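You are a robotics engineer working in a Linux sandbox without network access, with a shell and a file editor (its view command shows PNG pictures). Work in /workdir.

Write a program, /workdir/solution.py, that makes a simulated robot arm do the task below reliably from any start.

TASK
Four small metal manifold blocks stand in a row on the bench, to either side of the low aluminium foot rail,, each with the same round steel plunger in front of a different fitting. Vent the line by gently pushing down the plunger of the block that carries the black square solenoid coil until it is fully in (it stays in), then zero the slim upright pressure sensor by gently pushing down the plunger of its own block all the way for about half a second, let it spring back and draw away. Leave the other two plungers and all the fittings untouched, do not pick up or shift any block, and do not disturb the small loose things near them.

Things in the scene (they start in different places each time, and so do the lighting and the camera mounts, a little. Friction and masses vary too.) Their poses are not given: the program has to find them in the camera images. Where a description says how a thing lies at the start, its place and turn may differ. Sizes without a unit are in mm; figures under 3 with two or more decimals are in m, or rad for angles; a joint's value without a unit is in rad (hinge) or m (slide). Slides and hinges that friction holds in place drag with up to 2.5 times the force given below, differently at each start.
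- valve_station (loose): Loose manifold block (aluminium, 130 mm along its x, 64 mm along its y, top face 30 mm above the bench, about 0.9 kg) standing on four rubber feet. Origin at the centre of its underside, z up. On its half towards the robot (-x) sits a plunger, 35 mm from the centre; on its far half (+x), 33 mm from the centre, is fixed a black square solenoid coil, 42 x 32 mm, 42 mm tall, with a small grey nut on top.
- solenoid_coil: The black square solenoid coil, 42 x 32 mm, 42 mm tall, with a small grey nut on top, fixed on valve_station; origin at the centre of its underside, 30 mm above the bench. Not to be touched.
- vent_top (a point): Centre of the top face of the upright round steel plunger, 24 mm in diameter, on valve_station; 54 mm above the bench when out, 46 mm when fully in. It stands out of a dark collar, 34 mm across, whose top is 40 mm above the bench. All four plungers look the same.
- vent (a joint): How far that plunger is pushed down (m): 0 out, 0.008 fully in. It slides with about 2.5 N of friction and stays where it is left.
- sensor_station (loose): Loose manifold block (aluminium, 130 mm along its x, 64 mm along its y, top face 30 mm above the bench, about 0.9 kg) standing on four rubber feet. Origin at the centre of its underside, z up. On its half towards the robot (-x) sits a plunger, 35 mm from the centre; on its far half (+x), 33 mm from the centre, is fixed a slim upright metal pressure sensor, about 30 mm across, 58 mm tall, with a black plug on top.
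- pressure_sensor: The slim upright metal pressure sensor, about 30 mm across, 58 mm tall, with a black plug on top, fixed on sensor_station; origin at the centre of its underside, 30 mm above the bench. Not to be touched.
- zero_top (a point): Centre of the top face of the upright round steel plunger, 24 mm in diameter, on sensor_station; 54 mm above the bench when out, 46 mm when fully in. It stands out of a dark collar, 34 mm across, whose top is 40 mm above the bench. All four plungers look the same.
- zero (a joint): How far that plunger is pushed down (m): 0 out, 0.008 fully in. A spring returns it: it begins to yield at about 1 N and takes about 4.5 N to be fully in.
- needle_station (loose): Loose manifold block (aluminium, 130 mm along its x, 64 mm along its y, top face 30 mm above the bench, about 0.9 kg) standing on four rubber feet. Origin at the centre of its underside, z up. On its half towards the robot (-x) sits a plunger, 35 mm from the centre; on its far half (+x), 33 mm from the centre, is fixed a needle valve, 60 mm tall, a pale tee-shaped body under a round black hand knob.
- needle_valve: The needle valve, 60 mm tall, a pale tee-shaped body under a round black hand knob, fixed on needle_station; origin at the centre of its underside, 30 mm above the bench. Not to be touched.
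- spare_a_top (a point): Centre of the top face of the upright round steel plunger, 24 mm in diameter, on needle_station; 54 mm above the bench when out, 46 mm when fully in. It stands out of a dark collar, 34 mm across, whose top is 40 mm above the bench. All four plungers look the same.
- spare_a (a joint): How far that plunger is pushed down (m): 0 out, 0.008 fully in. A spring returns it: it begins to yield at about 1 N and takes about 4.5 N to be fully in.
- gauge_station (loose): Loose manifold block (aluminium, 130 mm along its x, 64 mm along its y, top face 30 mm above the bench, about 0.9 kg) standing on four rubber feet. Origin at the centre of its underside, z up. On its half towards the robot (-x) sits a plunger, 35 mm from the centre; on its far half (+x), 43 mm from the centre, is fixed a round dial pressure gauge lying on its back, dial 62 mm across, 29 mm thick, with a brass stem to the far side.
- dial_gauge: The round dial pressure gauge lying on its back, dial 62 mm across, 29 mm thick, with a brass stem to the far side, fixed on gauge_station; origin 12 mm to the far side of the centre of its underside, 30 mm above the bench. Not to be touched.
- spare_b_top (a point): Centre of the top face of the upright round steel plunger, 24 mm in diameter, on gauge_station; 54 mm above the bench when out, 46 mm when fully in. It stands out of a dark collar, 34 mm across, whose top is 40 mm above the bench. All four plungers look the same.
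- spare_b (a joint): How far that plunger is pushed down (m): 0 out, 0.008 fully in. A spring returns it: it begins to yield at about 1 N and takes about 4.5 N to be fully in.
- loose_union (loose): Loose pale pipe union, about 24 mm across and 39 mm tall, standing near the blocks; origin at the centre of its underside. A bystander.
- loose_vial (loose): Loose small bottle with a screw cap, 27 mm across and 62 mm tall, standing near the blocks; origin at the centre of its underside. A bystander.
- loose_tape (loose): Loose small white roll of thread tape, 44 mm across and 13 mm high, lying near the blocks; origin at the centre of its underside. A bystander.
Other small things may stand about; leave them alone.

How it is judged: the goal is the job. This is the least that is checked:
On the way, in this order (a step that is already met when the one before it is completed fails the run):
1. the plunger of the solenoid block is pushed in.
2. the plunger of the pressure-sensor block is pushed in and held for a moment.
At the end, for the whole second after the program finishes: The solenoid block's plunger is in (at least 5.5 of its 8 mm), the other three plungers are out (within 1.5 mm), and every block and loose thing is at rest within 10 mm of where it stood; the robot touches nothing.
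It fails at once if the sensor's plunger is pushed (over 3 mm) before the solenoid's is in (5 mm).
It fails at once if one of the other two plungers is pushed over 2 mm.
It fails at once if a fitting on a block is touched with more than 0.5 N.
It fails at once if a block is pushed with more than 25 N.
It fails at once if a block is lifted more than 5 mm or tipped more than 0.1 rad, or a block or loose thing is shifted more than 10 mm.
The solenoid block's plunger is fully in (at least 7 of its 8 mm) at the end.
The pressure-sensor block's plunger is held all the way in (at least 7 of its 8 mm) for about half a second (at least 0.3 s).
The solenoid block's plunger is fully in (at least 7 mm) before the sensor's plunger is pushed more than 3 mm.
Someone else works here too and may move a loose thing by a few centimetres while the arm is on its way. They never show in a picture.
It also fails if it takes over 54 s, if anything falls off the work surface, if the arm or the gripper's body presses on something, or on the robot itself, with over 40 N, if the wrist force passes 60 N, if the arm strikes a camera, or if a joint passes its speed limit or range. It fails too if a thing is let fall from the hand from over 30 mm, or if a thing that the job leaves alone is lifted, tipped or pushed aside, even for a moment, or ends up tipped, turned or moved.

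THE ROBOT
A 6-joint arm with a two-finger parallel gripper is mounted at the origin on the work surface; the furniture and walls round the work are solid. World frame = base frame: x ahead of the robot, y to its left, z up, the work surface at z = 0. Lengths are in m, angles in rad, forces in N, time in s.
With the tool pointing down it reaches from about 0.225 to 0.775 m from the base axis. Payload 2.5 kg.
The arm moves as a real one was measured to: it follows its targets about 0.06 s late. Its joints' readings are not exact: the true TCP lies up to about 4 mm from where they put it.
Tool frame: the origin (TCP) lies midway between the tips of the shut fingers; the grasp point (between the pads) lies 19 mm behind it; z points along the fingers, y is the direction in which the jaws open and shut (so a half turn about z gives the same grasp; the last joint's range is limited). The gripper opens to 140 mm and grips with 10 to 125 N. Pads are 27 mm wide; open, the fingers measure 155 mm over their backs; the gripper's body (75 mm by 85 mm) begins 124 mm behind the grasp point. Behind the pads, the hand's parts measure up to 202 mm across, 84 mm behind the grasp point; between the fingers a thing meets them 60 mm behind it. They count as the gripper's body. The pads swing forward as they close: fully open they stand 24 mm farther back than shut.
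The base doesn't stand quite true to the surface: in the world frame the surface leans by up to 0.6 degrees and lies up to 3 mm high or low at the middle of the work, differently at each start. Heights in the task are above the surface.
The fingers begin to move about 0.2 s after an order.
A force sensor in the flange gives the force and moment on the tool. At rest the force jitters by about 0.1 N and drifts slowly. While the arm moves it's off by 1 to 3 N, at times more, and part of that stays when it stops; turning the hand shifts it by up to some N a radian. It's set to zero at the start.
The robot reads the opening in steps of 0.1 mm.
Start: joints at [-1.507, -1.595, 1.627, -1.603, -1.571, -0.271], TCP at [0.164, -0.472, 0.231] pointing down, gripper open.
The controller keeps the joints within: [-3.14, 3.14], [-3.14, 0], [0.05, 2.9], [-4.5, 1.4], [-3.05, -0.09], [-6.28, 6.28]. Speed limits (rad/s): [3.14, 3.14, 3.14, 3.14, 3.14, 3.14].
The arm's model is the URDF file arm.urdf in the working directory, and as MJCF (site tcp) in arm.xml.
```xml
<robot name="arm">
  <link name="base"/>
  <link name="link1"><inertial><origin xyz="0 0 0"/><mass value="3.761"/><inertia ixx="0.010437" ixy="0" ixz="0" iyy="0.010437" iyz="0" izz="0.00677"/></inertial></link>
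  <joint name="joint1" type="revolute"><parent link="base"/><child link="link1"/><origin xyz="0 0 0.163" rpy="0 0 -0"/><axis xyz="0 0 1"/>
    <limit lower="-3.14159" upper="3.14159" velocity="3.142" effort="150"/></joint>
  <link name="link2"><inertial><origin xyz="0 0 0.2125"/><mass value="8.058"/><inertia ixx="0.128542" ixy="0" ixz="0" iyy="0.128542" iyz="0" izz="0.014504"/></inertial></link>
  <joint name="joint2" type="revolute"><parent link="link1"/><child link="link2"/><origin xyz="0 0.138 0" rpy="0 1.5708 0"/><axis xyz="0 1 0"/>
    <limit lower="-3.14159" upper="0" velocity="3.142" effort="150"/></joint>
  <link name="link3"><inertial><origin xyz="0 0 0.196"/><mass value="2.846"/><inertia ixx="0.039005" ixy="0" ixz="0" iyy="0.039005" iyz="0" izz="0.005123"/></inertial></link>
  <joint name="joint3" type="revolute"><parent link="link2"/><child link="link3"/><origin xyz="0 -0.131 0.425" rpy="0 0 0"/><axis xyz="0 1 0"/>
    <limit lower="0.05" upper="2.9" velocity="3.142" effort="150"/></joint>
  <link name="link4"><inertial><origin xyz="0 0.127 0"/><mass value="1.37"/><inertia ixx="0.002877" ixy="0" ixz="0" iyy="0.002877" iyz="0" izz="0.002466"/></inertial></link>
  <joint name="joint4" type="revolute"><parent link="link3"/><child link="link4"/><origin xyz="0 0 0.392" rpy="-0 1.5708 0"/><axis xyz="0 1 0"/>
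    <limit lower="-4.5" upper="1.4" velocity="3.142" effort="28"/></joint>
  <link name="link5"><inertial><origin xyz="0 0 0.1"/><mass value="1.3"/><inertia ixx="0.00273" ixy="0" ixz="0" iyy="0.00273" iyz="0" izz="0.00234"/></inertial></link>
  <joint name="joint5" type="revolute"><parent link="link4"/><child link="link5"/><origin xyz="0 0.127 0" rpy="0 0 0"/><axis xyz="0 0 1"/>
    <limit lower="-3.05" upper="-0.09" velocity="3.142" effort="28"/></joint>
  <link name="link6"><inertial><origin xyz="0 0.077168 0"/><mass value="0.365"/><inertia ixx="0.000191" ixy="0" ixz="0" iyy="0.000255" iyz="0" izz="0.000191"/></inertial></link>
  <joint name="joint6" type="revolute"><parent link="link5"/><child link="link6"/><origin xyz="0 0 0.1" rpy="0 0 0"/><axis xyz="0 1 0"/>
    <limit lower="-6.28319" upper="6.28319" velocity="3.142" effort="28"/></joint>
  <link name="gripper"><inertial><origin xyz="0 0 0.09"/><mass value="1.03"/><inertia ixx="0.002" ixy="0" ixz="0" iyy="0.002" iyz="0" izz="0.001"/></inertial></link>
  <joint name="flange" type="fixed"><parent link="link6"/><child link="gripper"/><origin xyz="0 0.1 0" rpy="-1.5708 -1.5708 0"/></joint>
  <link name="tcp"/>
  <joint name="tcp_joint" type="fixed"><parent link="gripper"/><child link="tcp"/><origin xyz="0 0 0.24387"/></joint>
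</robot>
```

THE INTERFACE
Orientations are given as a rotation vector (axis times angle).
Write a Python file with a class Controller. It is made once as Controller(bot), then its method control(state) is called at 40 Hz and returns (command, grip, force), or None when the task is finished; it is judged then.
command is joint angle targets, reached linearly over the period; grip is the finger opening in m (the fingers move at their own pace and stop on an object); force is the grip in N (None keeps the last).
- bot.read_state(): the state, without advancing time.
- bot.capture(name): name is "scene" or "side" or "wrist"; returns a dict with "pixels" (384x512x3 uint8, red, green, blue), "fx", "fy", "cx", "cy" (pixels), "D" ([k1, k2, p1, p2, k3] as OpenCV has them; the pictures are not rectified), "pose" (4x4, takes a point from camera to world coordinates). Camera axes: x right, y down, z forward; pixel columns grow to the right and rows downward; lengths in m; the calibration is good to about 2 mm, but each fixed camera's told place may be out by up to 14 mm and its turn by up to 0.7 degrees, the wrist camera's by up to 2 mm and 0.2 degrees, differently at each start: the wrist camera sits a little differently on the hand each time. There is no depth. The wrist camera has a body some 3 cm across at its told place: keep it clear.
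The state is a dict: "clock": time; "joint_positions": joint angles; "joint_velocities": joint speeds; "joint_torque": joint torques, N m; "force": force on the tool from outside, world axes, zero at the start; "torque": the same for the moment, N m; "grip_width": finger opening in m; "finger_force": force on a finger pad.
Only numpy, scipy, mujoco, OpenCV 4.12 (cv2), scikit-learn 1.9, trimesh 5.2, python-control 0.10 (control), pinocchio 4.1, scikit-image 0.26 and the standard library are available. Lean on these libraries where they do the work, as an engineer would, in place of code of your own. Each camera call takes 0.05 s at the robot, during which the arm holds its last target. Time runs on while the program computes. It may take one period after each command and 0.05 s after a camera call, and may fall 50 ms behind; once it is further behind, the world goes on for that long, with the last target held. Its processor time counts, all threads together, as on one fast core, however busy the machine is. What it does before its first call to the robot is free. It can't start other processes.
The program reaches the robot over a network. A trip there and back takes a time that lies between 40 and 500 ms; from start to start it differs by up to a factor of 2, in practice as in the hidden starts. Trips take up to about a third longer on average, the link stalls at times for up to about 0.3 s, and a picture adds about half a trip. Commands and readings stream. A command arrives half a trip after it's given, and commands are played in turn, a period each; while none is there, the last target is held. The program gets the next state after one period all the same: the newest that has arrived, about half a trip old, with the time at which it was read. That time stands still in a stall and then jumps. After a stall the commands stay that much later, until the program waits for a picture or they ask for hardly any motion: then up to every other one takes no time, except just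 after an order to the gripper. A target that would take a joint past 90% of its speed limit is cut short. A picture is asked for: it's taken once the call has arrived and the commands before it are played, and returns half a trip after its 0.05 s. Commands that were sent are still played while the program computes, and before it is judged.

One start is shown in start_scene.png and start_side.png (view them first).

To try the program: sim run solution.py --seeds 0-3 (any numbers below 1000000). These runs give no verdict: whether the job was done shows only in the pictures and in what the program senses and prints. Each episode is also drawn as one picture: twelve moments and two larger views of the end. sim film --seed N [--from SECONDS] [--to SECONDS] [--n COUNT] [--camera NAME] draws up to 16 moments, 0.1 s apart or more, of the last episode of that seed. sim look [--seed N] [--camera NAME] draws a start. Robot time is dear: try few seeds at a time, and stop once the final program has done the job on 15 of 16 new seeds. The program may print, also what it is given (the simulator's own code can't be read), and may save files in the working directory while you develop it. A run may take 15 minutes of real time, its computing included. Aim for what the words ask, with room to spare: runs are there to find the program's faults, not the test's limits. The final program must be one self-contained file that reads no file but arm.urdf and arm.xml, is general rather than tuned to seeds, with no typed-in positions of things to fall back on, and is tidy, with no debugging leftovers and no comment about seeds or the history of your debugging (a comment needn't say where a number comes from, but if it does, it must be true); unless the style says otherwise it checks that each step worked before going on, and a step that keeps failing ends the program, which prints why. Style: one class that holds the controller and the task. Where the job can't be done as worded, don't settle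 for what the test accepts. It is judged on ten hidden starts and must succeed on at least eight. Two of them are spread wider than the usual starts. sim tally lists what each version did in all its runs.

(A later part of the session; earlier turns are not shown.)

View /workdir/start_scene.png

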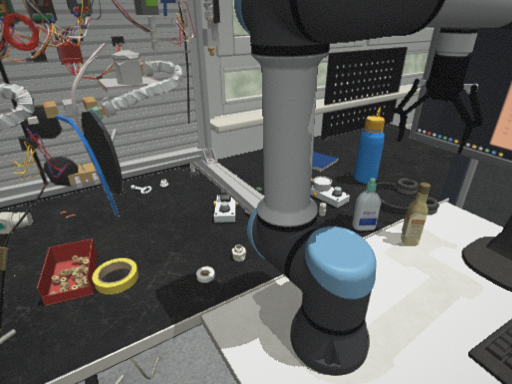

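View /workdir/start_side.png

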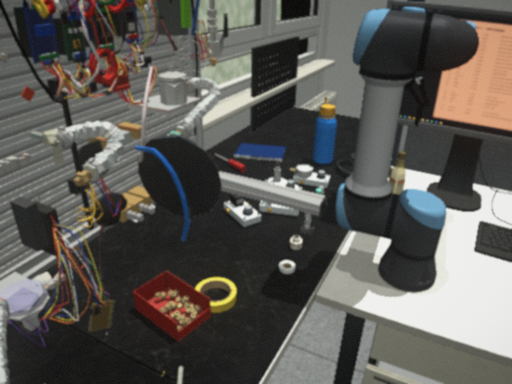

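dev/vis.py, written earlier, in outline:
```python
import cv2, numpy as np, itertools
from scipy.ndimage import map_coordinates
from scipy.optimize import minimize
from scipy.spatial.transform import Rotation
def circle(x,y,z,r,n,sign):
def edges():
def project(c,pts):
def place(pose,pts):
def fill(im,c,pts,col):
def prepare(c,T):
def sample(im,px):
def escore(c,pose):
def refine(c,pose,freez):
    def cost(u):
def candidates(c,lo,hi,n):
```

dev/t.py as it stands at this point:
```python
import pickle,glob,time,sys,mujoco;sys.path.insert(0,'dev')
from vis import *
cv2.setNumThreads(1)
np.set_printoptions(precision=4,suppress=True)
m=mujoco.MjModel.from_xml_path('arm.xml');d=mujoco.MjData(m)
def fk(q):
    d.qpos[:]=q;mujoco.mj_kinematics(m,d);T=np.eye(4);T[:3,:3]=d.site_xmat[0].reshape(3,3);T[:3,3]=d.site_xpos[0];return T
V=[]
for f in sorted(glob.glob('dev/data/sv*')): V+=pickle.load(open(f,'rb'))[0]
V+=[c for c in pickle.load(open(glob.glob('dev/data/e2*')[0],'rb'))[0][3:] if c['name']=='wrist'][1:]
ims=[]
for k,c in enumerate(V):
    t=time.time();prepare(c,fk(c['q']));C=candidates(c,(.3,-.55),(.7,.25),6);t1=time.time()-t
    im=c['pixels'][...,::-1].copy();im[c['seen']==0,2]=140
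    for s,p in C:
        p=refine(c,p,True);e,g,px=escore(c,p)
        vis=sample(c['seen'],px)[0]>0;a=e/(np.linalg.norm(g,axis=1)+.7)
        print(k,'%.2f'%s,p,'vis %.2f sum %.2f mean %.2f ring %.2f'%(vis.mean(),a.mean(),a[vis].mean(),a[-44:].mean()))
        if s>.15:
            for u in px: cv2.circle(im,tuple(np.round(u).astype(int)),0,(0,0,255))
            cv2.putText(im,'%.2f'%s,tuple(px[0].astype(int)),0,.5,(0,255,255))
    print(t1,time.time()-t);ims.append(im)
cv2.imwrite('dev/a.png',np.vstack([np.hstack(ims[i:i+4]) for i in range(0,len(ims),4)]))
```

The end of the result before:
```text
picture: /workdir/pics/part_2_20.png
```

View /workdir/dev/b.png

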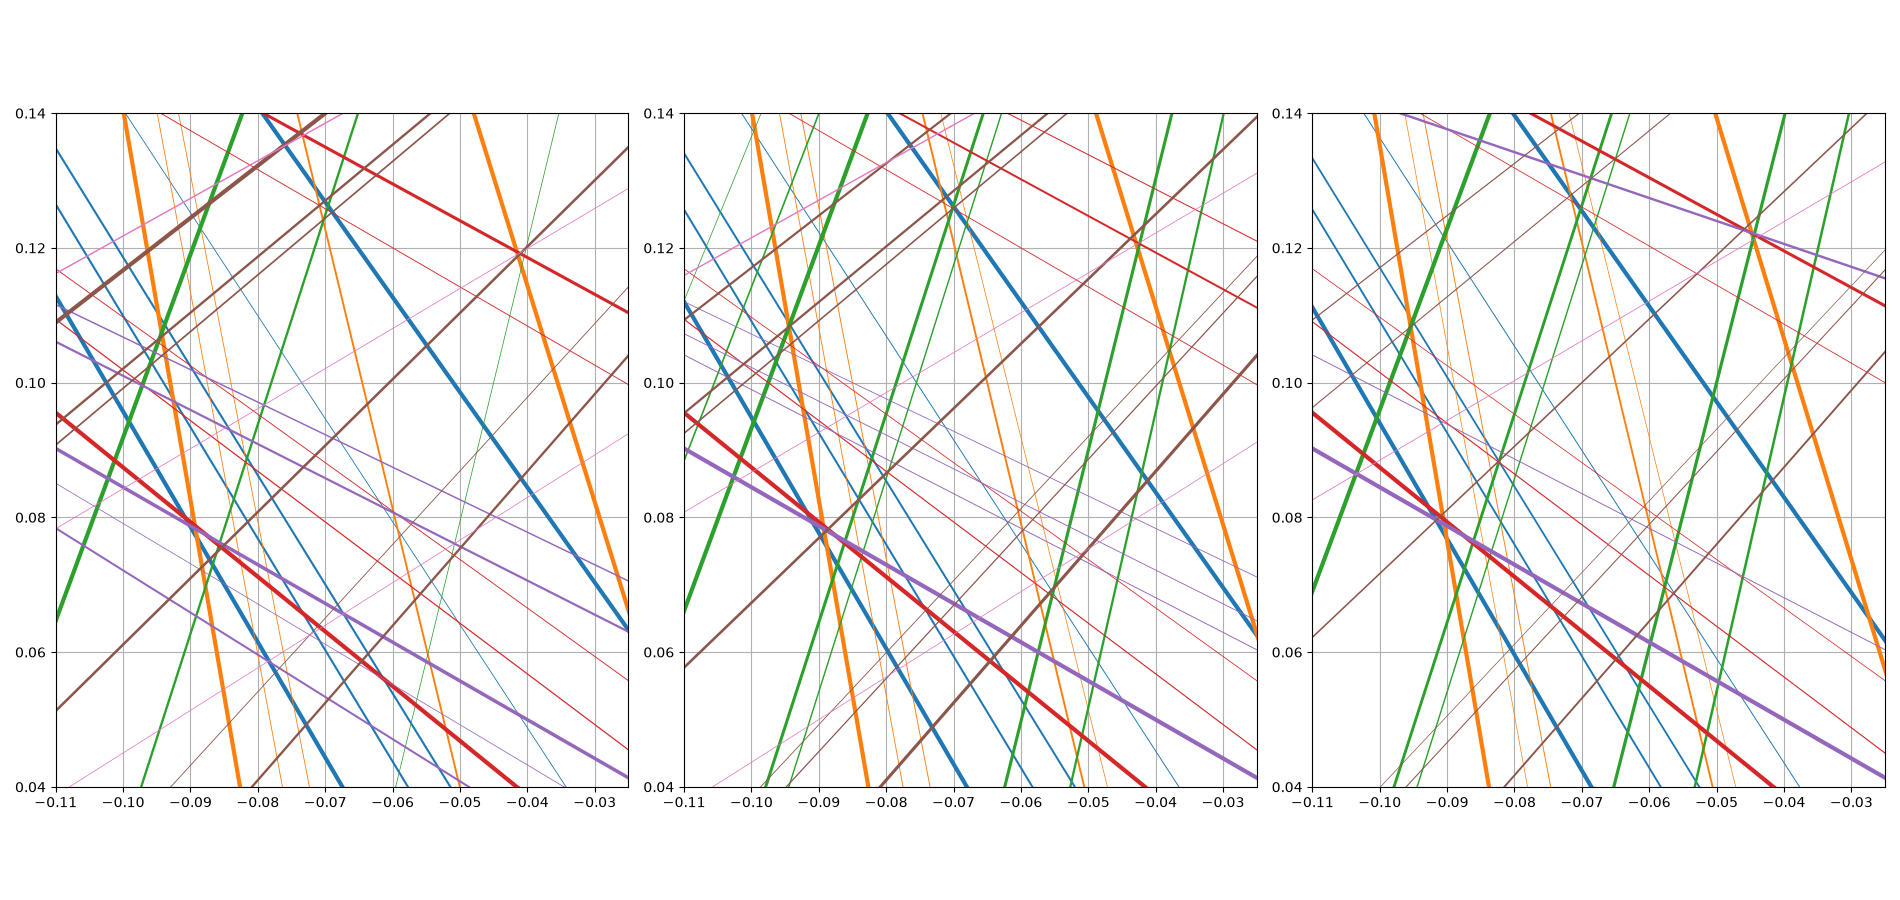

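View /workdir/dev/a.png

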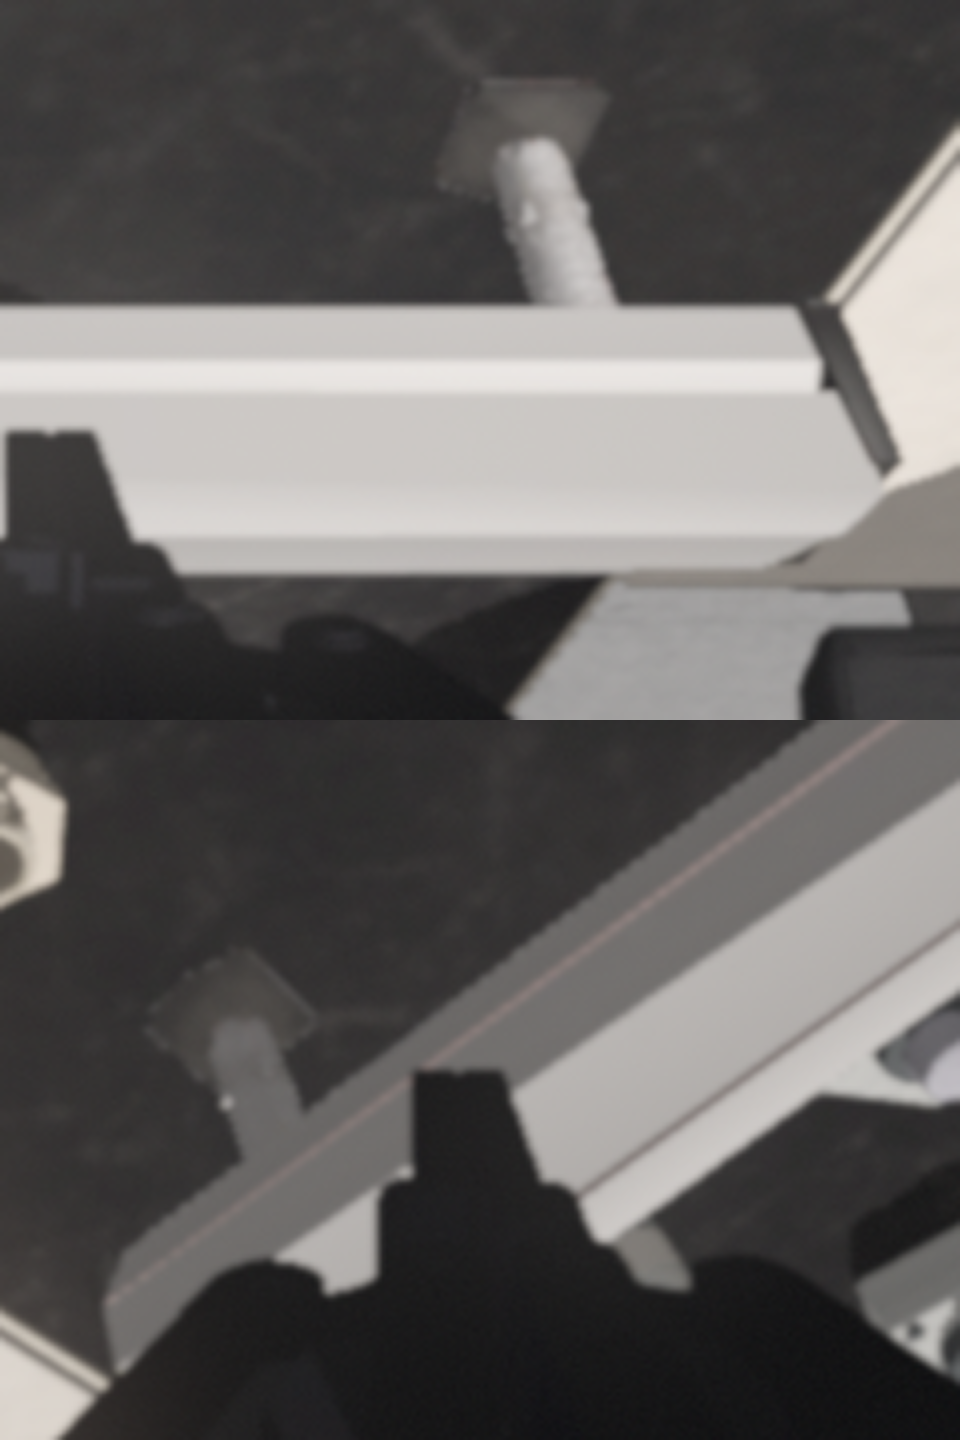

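```bash
cd /workdir; cat >> dev/vis.py <<'E'
RAIL=np.array([[0.27,-0.091,0.076],[0.80,-0.042,0.124]])
def drum(x,r,z0,z1,col): return (np.vstack([circle(x,0,z,r,16,1)[:,:3] for z in (z0,z1)]),col)
def box(x,hx,hy,z0,z1,col): return (np.array([[x+a*hx,b*hy,z] for z in (z0,z1) for a in(-1,1) for b in(-1,1)]),col)
PALE,BLACK,GREEN=(1,1,1),(.4,.4,.4),(.35,.7,.4)
FIT={'coil':[box(.068,.021,.016,.03,.072,BLACK),drum(.068,.0075,.072,.079,PALE)],
'sensor':[drum(.068,.015,.03,.04,PALE),drum(.068,.012,.04,.07,PALE),drum(.068,.0075,.07,.088,BLACK)],
'needle':[box(.068,.009,.033,.03,.05,PALE),drum(.068,.011,.03,.078,PALE),drum(.068,.014,.078,.09,BLACK),drum(.068,.007,.09,.09,GREEN)],
'gauge':[drum(.078,.031,.03,.059,PALE)]}
def classify(c,pose,dbg=None):
    reg=np.zeros_like(c['seen'])
    fill(reg,c,place(pose,np.vstack([p for f in FIT.values() for p,_ in f])),1)
    tot=reg.sum();reg=(reg&c['seen'])>0
    out=[]
    for f in FIT.values():
        im=np.full(c['pixels'].shape,50,np.uint8)
        for pts,col in [box(.035,.065,.032,.003,.03,PALE)]+f:
            w=place(pose,pts)
            fill(im,c,w,[130*v for v in col]);fill(im,c,w[len(w)//2:],[200*v for v in col])
        im=cv2.GaussianBlur(im,(0,0),1)
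        out.append(np.corrcoef(im[reg].ravel(),c['pixels'][reg].ravel())[0,1] if reg.sum()>50 else 0)
        if dbg is not None: dbg.append(im)
    return np.array(out),reg.sum()
E
cat > dev/t.py <<'E'
import pickle,glob,time,sys,mujoco;sys.path.insert(0,'dev')
from vis import *
cv2.setNumThreads(1)
np.set_printoptions(precision=3,suppress=True)
m=mujoco.MjModel.from_xml_path('arm.xml');d=mujoco.MjData(m)
def fk(q):
    d.qpos[:]=q;mujoco.mj_kinematics(m,d);T=np.eye(4);T[:3,:3]=d.site_xmat[0].reshape(3,3);T[:3,3]=d.site_xpos[0];return T
V=[]
for f in sorted(glob.glob('dev/data/sv*')): V+=pickle.load(open(f,'rb'))[0]
V+=[c for c in pickle.load(open(glob.glob('dev/data/e2*')[0],'rb'))[0] if c['name']=='wrist']
V+=pickle.load(open(glob.glob('dev/data/e3*')[0],'rb'))[0][:2]
ims=[]
for k,c in enumerate(V):
    T=fk(c['q']);prepare(c,T);C=candidates(c,(.3,-.55),(.7,.25),6)
    tip=project(c,np.array([[.0135,-.0075,0],[.0135,.0075,0]])@T[:3,:3].T+T[:3,3])
    g=c['grey'];r=g[214:224,262:312].mean(0);dr=np.gradient(np.log(r));cc=np.gradient(np.log(g[198:222,280:292].mean(1)))
    print('   view',k,'tip pred',tip.ravel(),'seen',262+dr.argmin(),262+dr.argmax(),198+cc.argmin())
    for s,p in C:
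        p=refine(c,p,True);e,g,px=escore(c,p)
        vis=sample(c['seen'],px)[0]>0;a=e/(np.linalg.norm(g,axis=1)+.7)
        if a[vis].mean()<.45: continue
        D=[];sc,n=classify(c,p,D);o=np.sort(sc)
        print(k,p,'vis %.2f mean %.2f'%(vis.mean(),a[vis].mean()),list(FIT)[sc.argmax()],sc,'%.2f'%(o[-1]-o[-2]),n)
        u=project(c,place(p,np.array([[.068,0,.05]])))[0]
        ims.append(np.vstack([cv2.resize(cv2.getRectSubPix(i[...,::-1].copy(),(80,80),tuple(u)),(110,110)) for i in (c['pixels'],D[sc.argmax()])]))
while len(ims)%16: ims.append(ims[0]*0)
cv2.imwrite('dev/a.png',np.vstack([np.hstack(ims[i:i+16]) for i in range(0,len(ims),16)]))
E
python dev/t.py
```

View /workdir/dev/a.png

```text
   view 0 tip pred [271.368 204.484 295.173 204.486] seen 274 300 209
0 [ 0.467 -0.454  0.     0.087] vis 1.00 mean 0.83 sensor [0.397 0.854 0.613 0.056] 0.24 2415
0 [ 0.471 -0.177 -0.003 -0.063] vis 1.00 mean 0.72 needle [0.27  0.759 0.782 0.096] 0.02 2507
0 [ 0.517 -0.088 -0.003 -0.071] vis 0.67 mean 0.78 coil [ 0.76   0.488  0.435 -0.353] 0.27 1992
   view 1 tip pred [271.51  204.481 295.308 204.486] seen 273 301 210
1 [ 0.47  -0.176 -0.001 -0.068] vis 0.86 mean 0.87 sensor [0.439 0.82  0.77  0.164] 0.05 2319
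1 [ 0.466 -0.453  0.     0.082] vis 1.00 mean 0.70 sensor [0.445 0.827 0.743 0.009] 0.08 2800
1 [ 0.585  0.116 -0.002  0.351] vis 0.99 mean 0.57 gauge [-0.133  0.116  0.114  0.252] 0.14 2533
1 [ 0.515 -0.086 -0.001 -0.081] vis 0.47 mean 0.86 coil [ 0.821  0.548  0.576 -0.096] 0.25 1295
   view 2 tip pred [271.521 204.44  295.325 204.447] seen 274 300 209
2 [ 0.468 -0.173 -0.    -0.075] vis 1.00 mean 0.69 needle [0.267 0.786 0.793 0.025] 0.01 2696
2 [0.583 0.119 0.002 0.357] vis 1.00 mean 0.69 sensor [0.309 0.596 0.458 0.07 ] 0.14 2680
   view 3 tip pred [271.368 204.484 295.173 204.486] seen 273 298 207
3 [ 0.471 -0.206  0.003  0.614] vis 1.00 mean 0.76 sensor [ 0.308  0.863  0.749 -0.134] 0.11 2640
3 [ 0.6   -0.251  0.004 -0.258] vis 1.00 mean 0.67 sensor [ 0.286  0.797  0.792 -0.202] 0.01 2688
3 [ 0.434 -0.38   0.001 -0.151] vis 0.43 mean 0.76 sensor [0.085 0.546 0.284 0.232] 0.26 2281
   view 4 tip pred [271.51  204.481 295.308 204.486] seen 272 299 208
4 [ 0.47  -0.205  0.001  0.613] vis 0.82 mean 0.85 sensor [0.328 0.768 0.568 0.158] 0.20 2294
4 [ 0.599 -0.249  0.006 -0.261] vis 1.00 mean 0.72 needle [ 0.268  0.748  0.786 -0.197] 0.04 2767
4 [ 0.433 -0.38   0.002 -0.154] vis 1.00 mean 0.62 sensor [-0.133  0.326  0.269  0.294] 0.03 2665
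4 [0.512 0.091 0.001 0.442] vis 1.00 mean 0.60 coil [ 0.755  0.552  0.452 -0.325] 0.20 2882
   view 5 tip pred [271.521 204.44  295.325 204.447] seen 273 299 208
5 [0.51  0.093 0.003 0.434] vis 1.00 mean 0.83 coil [ 0.764  0.548  0.647 -0.07 ] 0.12 2487
5 [ 0.469 -0.204  0.002  0.608] vis 0.96 mean 0.71 sensor [0.244 0.791 0.595 0.263] 0.20 2770
5 [ 0.599 -0.248  0.004 -0.261] vis 0.76 mean 0.62 needle [ 0.068  0.603  0.752 -0.061] 0.15 1314
   view 6 tip pred [271.366 204.485 295.172 204.487] seen 309 297 210
6 [ 0.542 -0.276  0.006 -0.314] vis 1.00 mean 0.77 sensor [0.111 0.511 0.356 0.125] 0.15 2567
6 [ 0.465 -0.387  0.006 -0.382] vis 0.77 mean 0.87 sensor [0.298 0.84  0.798 0.004] 0.04 2428
6 [ 0.638 -0.077  0.    -0.357] vis 0.45 mean 0.78 coil [ 0.656  0.551  0.339 -0.493] 0.11 1488
   view 7 tip pred [271.508 204.482 295.307 204.487] seen 274 299 209
7 [0.542 0.093 0.002 0.304] vis 1.00 mean 0.63 sensor [ 0.333  0.857  0.69  -0.183] 0.17 2913
7 [ 0.541 -0.275  0.007 -0.31 ] vis 1.00 mean 0.71 sensor [0.266 0.567 0.466 0.024] 0.10 2708
7 [ 0.464 -0.386  0.007 -0.379] vis 1.00 mean 0.65 needle [ 0.216  0.839  0.84  -0.198] 0.00 2813
7 [ 0.637 -0.078  0.001 -0.367] vis 0.31 mean 0.83 coil [ 0.732  0.491  0.39  -0.35 ] 0.24 1167
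   view 8 tip pred [271.519 204.441 295.323 204.448] seen 274 299 209
8 [0.539 0.093 0.006 0.307] vis 1.00 mean 0.84 sensor [0.48  0.866 0.679 0.025] 0.19 2592
8 [ 0.54  -0.275  0.001 -0.321] vis 0.33 mean 0.79 gauge [ 0.209  0.096 -0.076  0.343] 0.13 232
   view 9 tip pred [271.367 204.482 295.172 204.483] seen 271 298 205
9 [ 0.456 -0.428  0.001  0.132] vis 0.92 mean 0.85 needle [0.364 0.774 0.826 0.096] 0.05 2359
9 [ 0.574 -0.128  0.004 -0.493] vis 1.00 mean 0.71 coil [ 0.88   0.474  0.453 -0.171] 0.41 2776
9 [ 0.4   -0.301  0.     0.163] vis 0.46 mean 0.88 sensor [0.368 0.877 0.672 0.299] 0.20 2274
   view 10 tip pred [271.509 204.479 295.307 204.484] seen 271 298 205
10 [ 0.573 -0.127  0.005 -0.498] vis 0.99 mean 0.82 coil [ 0.864  0.515  0.541 -0.038] 0.32 2611
10 [ 0.455 -0.428  0.003  0.129] vis 1.00 mean 0.68 needle [0.27  0.826 0.865 0.154] 0.04 2798
10 [0.554 0.12  0.004 0.213] vis 1.00 mean 0.57 gauge [-0.065  0.185  0.18   0.281] 0.10 2649
10 [ 0.398 -0.302  0.001  0.171] vis 0.45 mean 0.87 sensor [0.38  0.844 0.604 0.27 ] 0.24 2464
   view 11 tip pred [271.52  204.438 295.324 204.445] seen 271 298 205
11 [0.552 0.121 0.006 0.207] vis 1.00 mean 0.75 sensor [0.31  0.633 0.496 0.065] 0.14 2647
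11 [ 0.573 -0.126  0.004 -0.497] vis 0.65 mean 0.64 coil [ 0.874  0.522  0.452 -0.078] 0.35 2840
11 [ 0.396 -0.3    0.001  0.148] vis 0.25 mean 0.87 sensor [0.409 0.812 0.486 0.141] 0.33 590
   view 12 tip pred [271.385 204.507 295.191 204.508] seen 273 300 205
12 [ 0.537 -0.386  0.005  0.036] vis 1.00 mean 0.82 coil [ 0.872  0.557  0.605 -0.007] 0.27 2568
12 [ 0.418 -0.124  0.002 -0.562] vis 1.00 mean 0.70 gauge [-0.192  0.193  0.069  0.345] 0.15 2667
12 [ 0.435 -0.294  0.001  0.058] vis 0.93 mean 0.83 sensor [0.389 0.824 0.621 0.234] 0.20 2303
   view 13 tip pred [271.508 204.48  295.306 204.485] seen 273 299 206
13 [ 0.433 -0.293  0.003  0.043] vis 0.87 mean 0.77 sensor [0.388 0.876 0.639 0.131] 0.24 2445
13 [ 0.536 -0.386  0.006  0.034] vis 1.00 mean 0.65 coil [ 0.863  0.419  0.38  -0.255] 0.44 2813
13 [ 0.416 -0.123  0.001 -0.564] vis 0.65 mean 0.82 sensor [0.252 0.546 0.349 0.363] 0.18 2199
   view 14 tip pred [271.501 204.441 295.305 204.448] seen 273 300 205
14 [ 0.602 -0.046  0.004  0.265] vis 0.55 mean 0.75 needle [ 0.201  0.805  0.885 -0.357] 0.08 2102
14 [ 0.415 -0.123  0.002 -0.569] vis 0.52 mean 0.47 sensor [-0.079  0.37   0.341  0.172] 0.03 2655
14 [ 0.431 -0.293  0.002  0.04 ] vis 0.29 mean 0.88 sensor [0.358 0.781 0.482 0.094] 0.30 520
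   view 15 tip pred [271.369 204.484 295.174 204.485] seen 274 300 208
15 [ 0.488 -0.183  0.003 -0.313] vis 1.00 mean 0.78 sensor [0.439 0.872 0.713 0.082] 0.16 2539
15 [ 0.536 -0.09   0.002  0.205] vis 0.63 mean 0.82 coil [ 0.825  0.546  0.342 -0.364] 0.28 1164
15 [ 0.407 -0.464  0.003  0.147] vis 0.51 mean 0.77 sensor [0.1   0.507 0.359 0.291] 0.15 2429
   view 16 tip pred [271.51  204.48  295.309 204.486] seen 274 299 207
16 [ 0.487 -0.183  0.003 -0.314] vis 0.95 mean 0.87 sensor [0.47  0.916 0.698 0.134] 0.22 2429
16 [ 0.434  0.139  0.004 -0.012] vis 1.00 mean 0.67 needle [ 0.132  0.779  0.826 -0.048] 0.05 2420
16 [ 0.406 -0.465  0.001  0.144] vis 0.98 mean 0.58 gauge [-0.107  0.149  0.144  0.389] 0.24 2653
16 [ 0.535 -0.09   0.002  0.205] vis 0.48 mean 0.87 coil [0.771 0.597 0.43  0.132] 0.17 564
   view 17 tip pred [271.581 204.432 295.385 204.441] seen 274 299 208
17 [ 0.433  0.141  0.004 -0.018] vis 0.98 mean 0.83 needle [0.345 0.785 0.855 0.094] 0.07 2359
17 [ 0.486 -0.181  0.004 -0.311] vis 1.00 mean 0.67 sensor [ 0.381  0.846  0.715 -0.196] 0.13 2821
   view 18 tip pred [271.35  204.46  295.155 204.461] seen 270 296 208
18 [ 0.587 -0.209 -0.001  0.488] vis 1.00 mean 0.83 needle [ 0.446  0.813  0.821 -0.078] 0.01 2080
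18 [ 0.555 -0.315  0.     0.045] vis 1.00 mean 0.81 coil [0.848 0.47  0.515 0.016] 0.33 2009
18 [ 0.415 -0.162 -0.001 -0.343] vis 1.00 mean 0.77 sensor [0.262 0.829 0.609 0.44 ] 0.22 1721
18 [ 0.499  0.01  -0.003 -0.532] vis 0.53 mean 0.61 coil [0.504 0.456 0.198 0.36 ] 0.05 267
   view 19 tip pred [271.358 204.459 295.162 204.46 ] seen 305 295 209
19 [ 0.414 -0.161 -0.    -0.345] vis 1.00 mean 0.75 sensor [0.419 0.859 0.619 0.164] 0.24 1564
19 [ 0.554 -0.315  0.001  0.049] vis 1.00 mean 0.68 coil [ 0.868  0.478  0.438 -0.166] 0.39 1944
19 [ 0.586 -0.208 -0.     0.491] vis 1.00 mean 0.70 needle [0.274 0.776 0.872 0.059] 0.10 1817
19 [ 0.498  0.009  0.    -0.514] vis 0.83 mean 0.81 sensor [0.083 0.575 0.222 0.411] 0.16 1043
   view 20 tip pred [271.352 204.459 295.157 204.46 ] seen 271 309 208
20 [ 0.414 -0.161 -0.    -0.343] vis 1.00 mean 0.71 sensor [0.456 0.858 0.695 0.072] 0.16 1469
20 [ 0.554 -0.315  0.001  0.047] vis 1.00 mean 0.66 coil [ 0.873  0.453  0.389 -0.127] 0.42 1823
20 [ 0.498  0.009 -0.001 -0.521] vis 0.85 mean 0.80 sensor [0.083 0.551 0.281 0.249] 0.27 1027
20 [ 0.586 -0.208 -0.002  0.492] vis 0.84 mean 0.68 needle [-0.025  0.735  0.838  0.065] 0.10 1073
   view 21 tip pred [271.35  204.459 295.154 204.46 ] seen 271 295 209
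21 [ 0.417 -0.16   0.    -0.342] vis 1.00 mean 0.85 sensor [0.445 0.861 0.631 0.147] 0.23 2370
21 [ 0.589 -0.207  0.001  0.487] vis 1.00 mean 0.66 needle [ 0.266  0.754  0.867 -0.218] 0.11 2300
21 [ 0.558 -0.314 -0.     0.04 ] vis 0.38 mean 0.79 coil [ 0.896  0.596  0.466 -0.343] 0.30 1138
   view 22 tip pred [271.345 204.479 295.151 204.479] seen 270 295 209
22 [ 0.558 -0.314  0.001  0.045] vis 0.94 mean 0.79 coil [ 0.807  0.6    0.534 -0.106] 0.21 4096
   view 23 tip pred [271.346 204.462 295.152 204.463] seen 271 296 208
23 [ 0.558 -0.314  0.001  0.052] vis 0.66 mean 0.77 coil [ 0.864  0.479  0.452 -0.261] 0.39 6372
   view 24 tip pred [271.357 204.455 295.16  204.456] seen 271 296 209
24 [ 0.558 -0.315  0.     0.056] vis 0.66 mean 0.76 coil [ 0.858  0.488  0.462 -0.257] 0.37 6374
   view 25 tip pred [271.356 204.446 295.159 204.447] seen 308 295 209
25 [ 0.417 -0.16   0.001 -0.341] vis 0.92 mean 0.81 sensor [ 0.389  0.84   0.627 -0.028] 0.21 4239
25 [ 0.589 -0.207  0.002  0.483] vis 1.00 mean 0.58 needle [ 0.29   0.74   0.848 -0.125] 0.11 4160
25 [ 0.556 -0.314  0.002  0.044] vis 0.78 mean 0.55 coil [ 0.81   0.433  0.389 -0.216] 0.38 4546
   view 26 tip pred [271.345 204.46  295.15  204.46 ] seen 271 296 208
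26 [ 0.417 -0.161  0.    -0.337] vis 0.68 mean 0.80 sensor [ 0.393  0.836  0.669 -0.09 ] 0.17 7043
26 [ 0.59  -0.207 -0.     0.501] vis 0.88 mean 0.48 needle [0.326 0.594 0.786 0.066] 0.19 3800
26 [ 0.558 -0.315 -0.     0.043] vis 0.43 mean 0.63 coil [ 0.835  0.557  0.125 -0.089] 0.28 2826
   view 27 tip pred [271.358 204.457 295.161 204.458] seen 271 296 208
27 [ 0.417 -0.161  0.    -0.338] vis 0.68 mean 0.80 sensor [ 0.393  0.833  0.667 -0.092] 0.17 7034
27 [ 0.59  -0.207  0.     0.502] vis 0.88 mean 0.48 needle [0.319 0.593 0.786 0.071] 0.19 3813
27 [ 0.558 -0.315 -0.     0.043] vis 0.43 mean 0.64 coil [ 0.836  0.557  0.124 -0.089] 0.28 2828
   view 28 tip pred [271.349 204.469 295.154 204.47 ] seen 273 298 208
28 [ 0.47  -0.207  0.004  0.623] vis 0.84 mean 0.57 sensor [ 0.337  0.749  0.523 -0.003] 0.23 7202
   view 29 tip pred [271.347 204.471 295.153 204.471] seen 272 311 207
29 [ 0.47  -0.204  0.002  0.614] vis 1.00 mean 0.53 sensor [0.363 0.759 0.548 0.229] 0.21 9397
```

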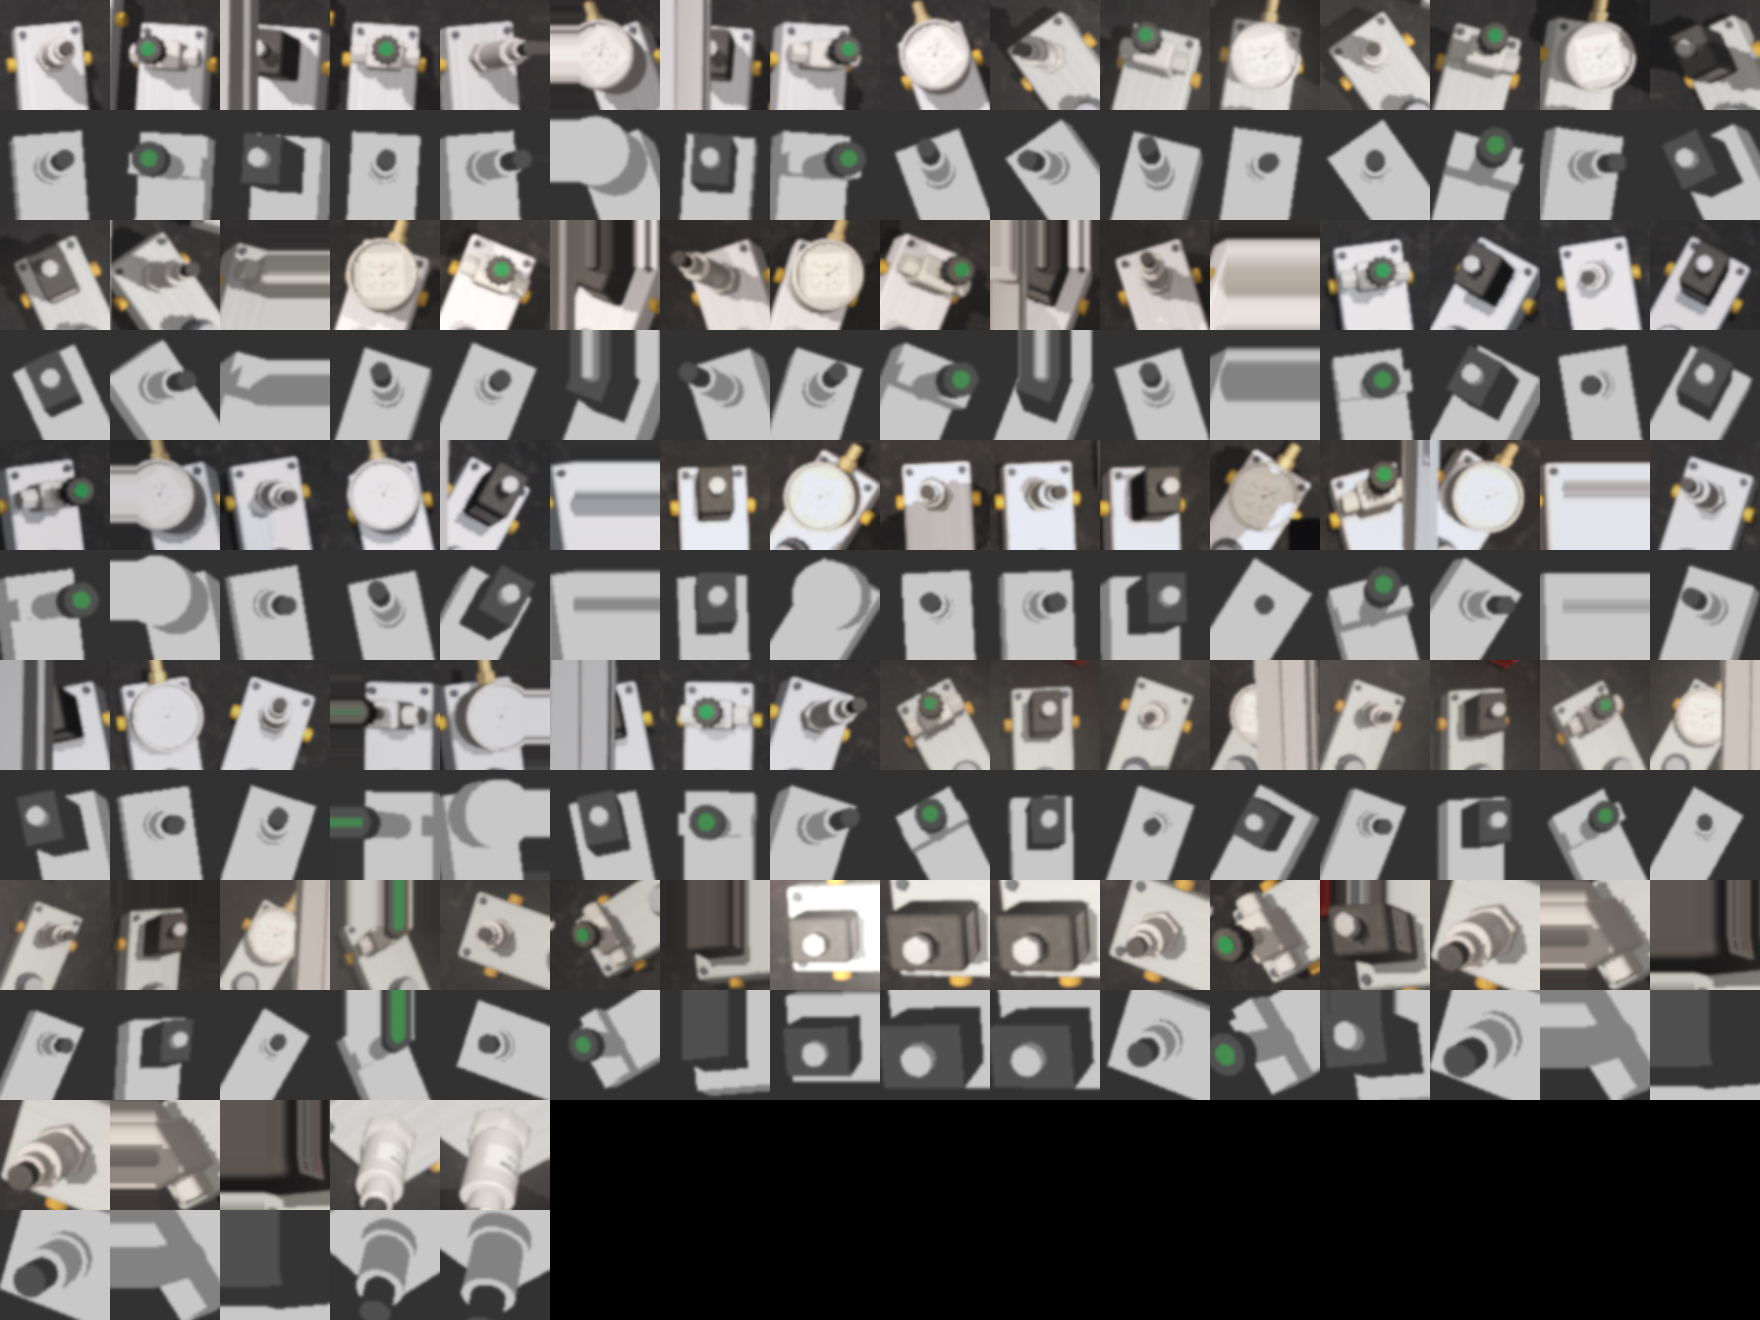

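```bash
cd /workdir; cat >> dev/vis.py <<'E'
PALE,BLACK,GREEN,BRASS=(1,1,1),(.42,.42,.42),(.35,.7,.42),(1,.8,.45)
FIT={'coil':[box(.068,.021,.016,.03,.072,BLACK),drum(.068,.0075,.072,.078,PALE)],
'sensor':[drum(.068,.015,.03,.04,PALE),drum(.068,.0115,.04,.074,PALE),drum(.068,.007,.074,.088,BLACK)],
'needle':[box(.068,.009,.031,.03,.048,PALE),drum(.068,.010,.03,.078,PALE),drum(.068,.013,.078,.09,BLACK),drum(.068,.0065,.09,.09,GREEN)],
'gauge':[drum(.066,.031,.03,.059,PALE)]}
MIX=np.array([[1/3,1/3,1/3],[-2,4,-2]]).T
def classify(c,pose,dbg=None):
    reg=np.zeros_like(c['seen'])
    fill(reg,c,place(pose,np.vstack([p for f in FIT.values() for p,_ in f])),1)
    tot=reg.sum();reg=(reg&c['seen'])>0
    out=[]
    def feat(im):
        f=im[reg]@MIX; return (f-f.mean(0)).ravel()
    a=feat(c['pixels'])
    for f in FIT.values():
        im=np.full(c['pixels'].shape,50,np.uint8)
        for pts,col in [box(.035,.065,.032,.003,.03,PALE)]+f:
            w=place(pose,pts)
            fill(im,c,w,[150*v for v in col]);fill(im,c,w[len(w)//2:],[200*v for v in col])
        im=cv2.GaussianBlur(im,(0,0),1)
        out.append(np.corrcoef(feat(im),a)[0,1] if reg.sum()>50 else 0)
        if dbg is not None: dbg.append(im)
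    return np.array(out),reg.sum()
E
python dev/t.py | grep -v view | sort -k9,9 | awk '{print}' | sed 's/\[ /[/g' | python -c "
import sys,re
L=sys.stdin.read().splitlines()
for k in ['coil','sensor','needle','gauge']:
    for l in L:
        if k in l: print(l)"
```

```text
21 [0.558 -0.314 -0.     0.04 ] vis 0.38 mean 0.79 coil [0.904  0.46   0.332 -0.51 ] 0.44 1015
4 [0.512 0.091 0.001 0.442] vis 1.00 mean 0.60 coil [0.75   0.487  0.32  -0.143] 0.26 2720
5 [0.51  0.093 0.003 0.434] vis 1.00 mean 0.83 coil [0.767  0.307  0.363 -0.155] 0.40 2224
0 [0.517 -0.088 -0.003 -0.071] vis 0.67 mean 0.78 coil [0.741  0.374  0.305 -0.553] 0.37 1824
1 [0.515 -0.086 -0.001 -0.081] vis 0.47 mean 0.86 coil [0.796  0.352  0.371 -0.277] 0.42 1148
10 [0.573 -0.127  0.005 -0.498] vis 0.99 mean 0.82 coil [0.845  0.32   0.307 -0.178] 0.53 2371
11 [0.573 -0.126  0.004 -0.497] vis 0.65 mean 0.64 coil [0.864  0.433  0.314 -0.05 ] 0.43 2674
12 [0.537 -0.386  0.005  0.036] vis 1.00 mean 0.82 coil [0.871  0.341  0.38  -0.179] 0.49 2297
13 [0.536 -0.386  0.006  0.034] vis 1.00 mean 0.65 coil [0.885  0.359  0.28  -0.307] 0.53 2639
15 [0.536 -0.09   0.002  0.205] vis 0.63 mean 0.82 coil [0.853  0.581  0.283 -0.812] 0.27 1154
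16 [0.535 -0.09   0.002  0.205] vis 0.48 mean 0.87 coil [0.813  0.594  0.122 -0.29 ] 0.22 558
18 [0.555 -0.315  0.     0.045] vis 1.00 mean 0.81 coil [0.849  0.161  0.202 -0.204] 0.65 1802
19 [0.554 -0.315  0.001  0.049] vis 1.00 mean 0.68 coil [0.885  0.371  0.253 -0.272] 0.51 1786
20 [0.554 -0.315  0.001  0.047] vis 1.00 mean 0.66 coil [0.888  0.395  0.25  -0.202] 0.49 1763
22 [0.558 -0.314  0.001  0.045] vis 0.94 mean 0.79 coil [0.766  0.375  0.278 -0.119] 0.39 3821
23 [0.558 -0.314  0.001  0.052] vis 0.66 mean 0.77 coil [0.872  0.354  0.252 -0.197] 0.52 5886
24 [0.558 -0.315  0.     0.056] vis 0.66 mean 0.76 coil [0.864  0.353  0.253 -0.204] 0.51 5863
25 [0.556 -0.314  0.002  0.044] vis 0.78 mean 0.55 coil [0.808 0.387 0.264 0.033] 0.42 4592
26 [0.558 -0.315 -0.     0.043] vis 0.43 mean 0.63 coil [0.856  0.57   0.231 -0.449] 0.29 3123
27 [0.558 -0.315 -0.     0.043] vis 0.43 mean 0.64 coil [0.856  0.569  0.232 -0.451] 0.29 3133
6 [0.638 -0.077  0.    -0.357] vis 0.45 mean 0.78 coil [0.774  0.567  0.421 -0.698] 0.21 1665
7 [0.637 -0.078  0.001 -0.367] vis 0.31 mean 0.83 coil [0.795  0.497  0.418 -0.743] 0.30 1258
9 [0.574 -0.128  0.004 -0.493] vis 1.00 mean 0.71 coil [0.877  0.389  0.285 -0.339] 0.49 2585
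14 [0.431 -0.293  0.002  0.04 ] vis 0.29 mean 0.88 sensor [0.318  0.529  0.084 -0.375] 0.21 421
7 [0.542 0.093 0.002 0.304] vis 1.00 mean 0.63 sensor [0.419 0.844 0.54  0.04 ] 0.30 2771
8 [0.539 0.093 0.006 0.307] vis 1.00 mean 0.84 sensor [0.336 0.779 0.44  0.081] 0.34 2335
0 [0.467 -0.454  0.     0.087] vis 1.00 mean 0.83 sensor [0.208 0.697 0.268 0.013] 0.43 2206
1 [0.466 -0.453  0.     0.082] vis 1.00 mean 0.70 sensor [0.392  0.801  0.515 -0.137] 0.29 2625
10 [0.398 -0.302  0.001  0.171] vis 0.45 mean 0.87 sensor [0.317  0.762  0.346 -0.054] 0.42 2208
11 [0.396 -0.3    0.001  0.148] vis 0.25 mean 0.87 sensor [0.341  0.44  -0.155 -0.111] 0.10 456
12 [0.435 -0.294  0.001  0.058] vis 0.93 mean 0.83 sensor [0.015 0.533 0.228 0.252] 0.28 2079
13 [0.433 -0.293  0.003  0.043] vis 0.87 mean 0.77 sensor [0.306 0.776 0.364 0.005] 0.41 2249
15 [0.488 -0.183  0.003 -0.313] vis 1.00 mean 0.78 sensor [0.411  0.811  0.445 -0.059] 0.37 2330
16 [0.487 -0.183  0.003 -0.314] vis 0.95 mean 0.87 sensor [0.25  0.817 0.371 0.211] 0.45 2148
17 [0.486 -0.181  0.004 -0.311] vis 1.00 mean 0.67 sensor [0.429  0.831  0.52  -0.029] 0.31 2647
18 [0.415 -0.162 -0.001 -0.343] vis 1.00 mean 0.77 sensor [0.088 0.747 0.302 0.295] 0.44 1522
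19 [0.414 -0.161 -0.    -0.345] vis 1.00 mean 0.75 sensor [0.384  0.783  0.316 -0.016] 0.40 1439
20 [0.414 -0.161 -0.    -0.343] vis 1.00 mean 0.71 sensor [0.456  0.792  0.405 -0.075] 0.34 1329
21 [0.417 -0.16   0.    -0.342] vis 1.00 mean 0.85 sensor [0.265 0.727 0.247 0.162] 0.46 2123
25 [0.417 -0.16   0.001 -0.341] vis 0.92 mean 0.81 sensor [0.337 0.769 0.328 0.041] 0.43 3883
26 [0.417 -0.161  0.    -0.337] vis 0.68 mean 0.80 sensor [0.411 0.821 0.447 0.046] 0.37 6533
27 [0.417 -0.161  0.    -0.338] vis 0.68 mean 0.80 sensor [0.41  0.819 0.449 0.058] 0.37 6542
28 [0.47  -0.207  0.004  0.623] vis 0.84 mean 0.57 sensor [0.399 0.815 0.482 0.369] 0.33 7305
29 [0.47  -0.204  0.002  0.614] vis 1.00 mean 0.53 sensor [0.44  0.842 0.55  0.42 ] 0.29 9613
3 [0.471 -0.206  0.003  0.614] vis 1.00 mean 0.76 sensor [0.252 0.817 0.554 0.062] 0.26 2420
4 [0.47  -0.205  0.001  0.613] vis 0.82 mean 0.85 sensor [0.077 0.499 0.165 0.265] 0.23 2049
5 [0.469 -0.204  0.002  0.608] vis 0.96 mean 0.71 sensor [0.351  0.808  0.445 -0.045] 0.36 2466
9 [0.4   -0.301  0.     0.163] vis 0.46 mean 0.88 sensor [0.154 0.725 0.354 0.274] 0.37 2042
0 [0.471 -0.177 -0.003 -0.063] vis 1.00 mean 0.72 needle [0.138 0.426 0.851 0.076] 0.42 2304
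1 [0.47  -0.176 -0.001 -0.068] vis 0.86 mean 0.87 needle [0.118 0.36  0.85  0.039] 0.49 2063
10 [0.455 -0.428  0.003  0.129] vis 1.00 mean 0.68 needle [0.219 0.597 0.91  0.045] 0.31 2586
14 [0.602 -0.046  0.004  0.265] vis 0.55 mean 0.75 needle [0.14   0.51   0.929 -0.11 ] 0.42 1945
16 [0.434  0.139  0.004 -0.012] vis 1.00 mean 0.67 needle [0.089  0.65   0.82  -0.207] 0.17 2298
17 [0.433  0.141  0.004 -0.018] vis 0.98 mean 0.83 needle [0.112 0.31  0.916 0.041] 0.61 2158
18 [0.587 -0.209 -0.001  0.488] vis 1.00 mean 0.83 needle [0.254  0.487  0.886 -0.082] 0.40 1852
19 [0.586 -0.208 -0.     0.491] vis 1.00 mean 0.70 needle [0.203  0.47   0.894 -0.03 ] 0.42 1662
2 [0.468 -0.173 -0.    -0.075] vis 1.00 mean 0.69 needle [0.147  0.519  0.871 -0.002] 0.35 2512
20 [0.586 -0.208 -0.002  0.492] vis 0.84 mean 0.68 needle [0.182  0.585  0.905 -0.146] 0.32 1240
21 [0.589 -0.207  0.001  0.487] vis 1.00 mean 0.66 needle [0.233  0.501  0.902 -0.016] 0.40 2169
25 [0.589 -0.207  0.002  0.483] vis 1.00 mean 0.58 needle [0.297 0.549 0.899 0.091] 0.35 4167
26 [0.59  -0.207 -0.     0.501] vis 0.88 mean 0.48 needle [0.509  0.585  0.737 -0.45 ] 0.15 4162
27 [0.59  -0.207  0.     0.502] vis 0.88 mean 0.48 needle [0.507  0.587  0.742 -0.447] 0.16 4169
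3 [0.6   -0.251  0.004 -0.258] vis 1.00 mean 0.67 needle [0.199  0.565  0.881 -0.021] 0.32 2496
4 [0.599 -0.249  0.006 -0.261] vis 1.00 mean 0.72 needle [0.171  0.502  0.868 -0.006] 0.37 2553
5 [0.599 -0.248  0.004 -0.261] vis 0.76 mean 0.62 needle [0.262  0.488  0.691 -0.375] 0.20 1334
6 [0.465 -0.387  0.006 -0.382] vis 0.77 mean 0.87 needle [0.069 0.417 0.89  0.024] 0.47 2176
7 [0.464 -0.386  0.007 -0.379] vis 1.00 mean 0.65 needle [0.204 0.619 0.916 0.015] 0.30 2637
9 [0.456 -0.428  0.001  0.132] vis 0.92 mean 0.85 needle [0.143 0.331 0.89  0.033] 0.56 2132
10 [0.554 0.12  0.004 0.213] vis 1.00 mean 0.57 gauge [-0.469 -0.269 -0.24   0.867] 1.11 2528
2 [0.583 0.119 0.002 0.357] vis 1.00 mean 0.69 gauge [-0.29   0.083 -0.044  0.847] 0.76 2428
11 [0.552 0.121 0.006 0.207] vis 1.00 mean 0.75 gauge [-0.372  0.023 -0.107  0.835] 0.81 2395
7 [0.541 -0.275  0.007 -0.31 ] vis 1.00 mean 0.71 gauge [-0.289  0.093 -0.02   0.71 ] 0.62 2479
1 [0.585  0.116 -0.002  0.351] vis 0.99 mean 0.57 gauge [-0.462 -0.233 -0.236  0.841] 1.07 2504
12 [0.418 -0.124  0.002 -0.562] vis 1.00 mean 0.70 gauge [-0.385 -0.128 -0.204  0.731] 0.86 2355
13 [0.416 -0.123  0.001 -0.564] vis 0.65 mean 0.82 gauge [-0.011  0.122  0.066  0.222] 0.10 1969
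14 [0.415 -0.123  0.002 -0.569] vis 0.52 mean 0.47 gauge [-0.492 -0.081 -0.065  0.824] 0.89 2435
15 [0.407 -0.464  0.003  0.147] vis 0.51 mean 0.77 gauge [-0.391  0.037 -0.072  0.797] 0.76 2195
16 [0.406 -0.465  0.001  0.144] vis 0.98 mean 0.58 gauge [-0.406 -0.28  -0.204  0.879] 1.08 2417
18 [0.499  0.01  -0.003 -0.532] vis 0.53 mean 0.61 gauge [0.082 0.383 0.222 0.624] 0.24 341
19 [0.498  0.009  0.    -0.514] vis 0.83 mean 0.81 gauge [-0.452 -0.    -0.138  0.54 ] 0.54 1083
20 [0.498  0.009 -0.001 -0.521] vis 0.85 mean 0.80 gauge [-0.523 -0.126 -0.175  0.754] 0.88 1048
3 [0.434 -0.38   0.001 -0.151] vis 0.43 mean 0.76 gauge [-0.405 -0.01  -0.175  0.387] 0.40 2059
4 [0.433 -0.38   0.002 -0.154] vis 1.00 mean 0.62 gauge [-0.429 -0.015 -0.05   0.824] 0.84 2483
6 [0.542 -0.276  0.006 -0.314] vis 1.00 mean 0.77 gauge [-0.418 -0.005 -0.143  0.699] 0.70 2325
8 [0.54  -0.275  0.001 -0.321] vis 0.33 mean 0.79 gauge [0.179 -0.078  0.245  0.421] 0.18 246
```

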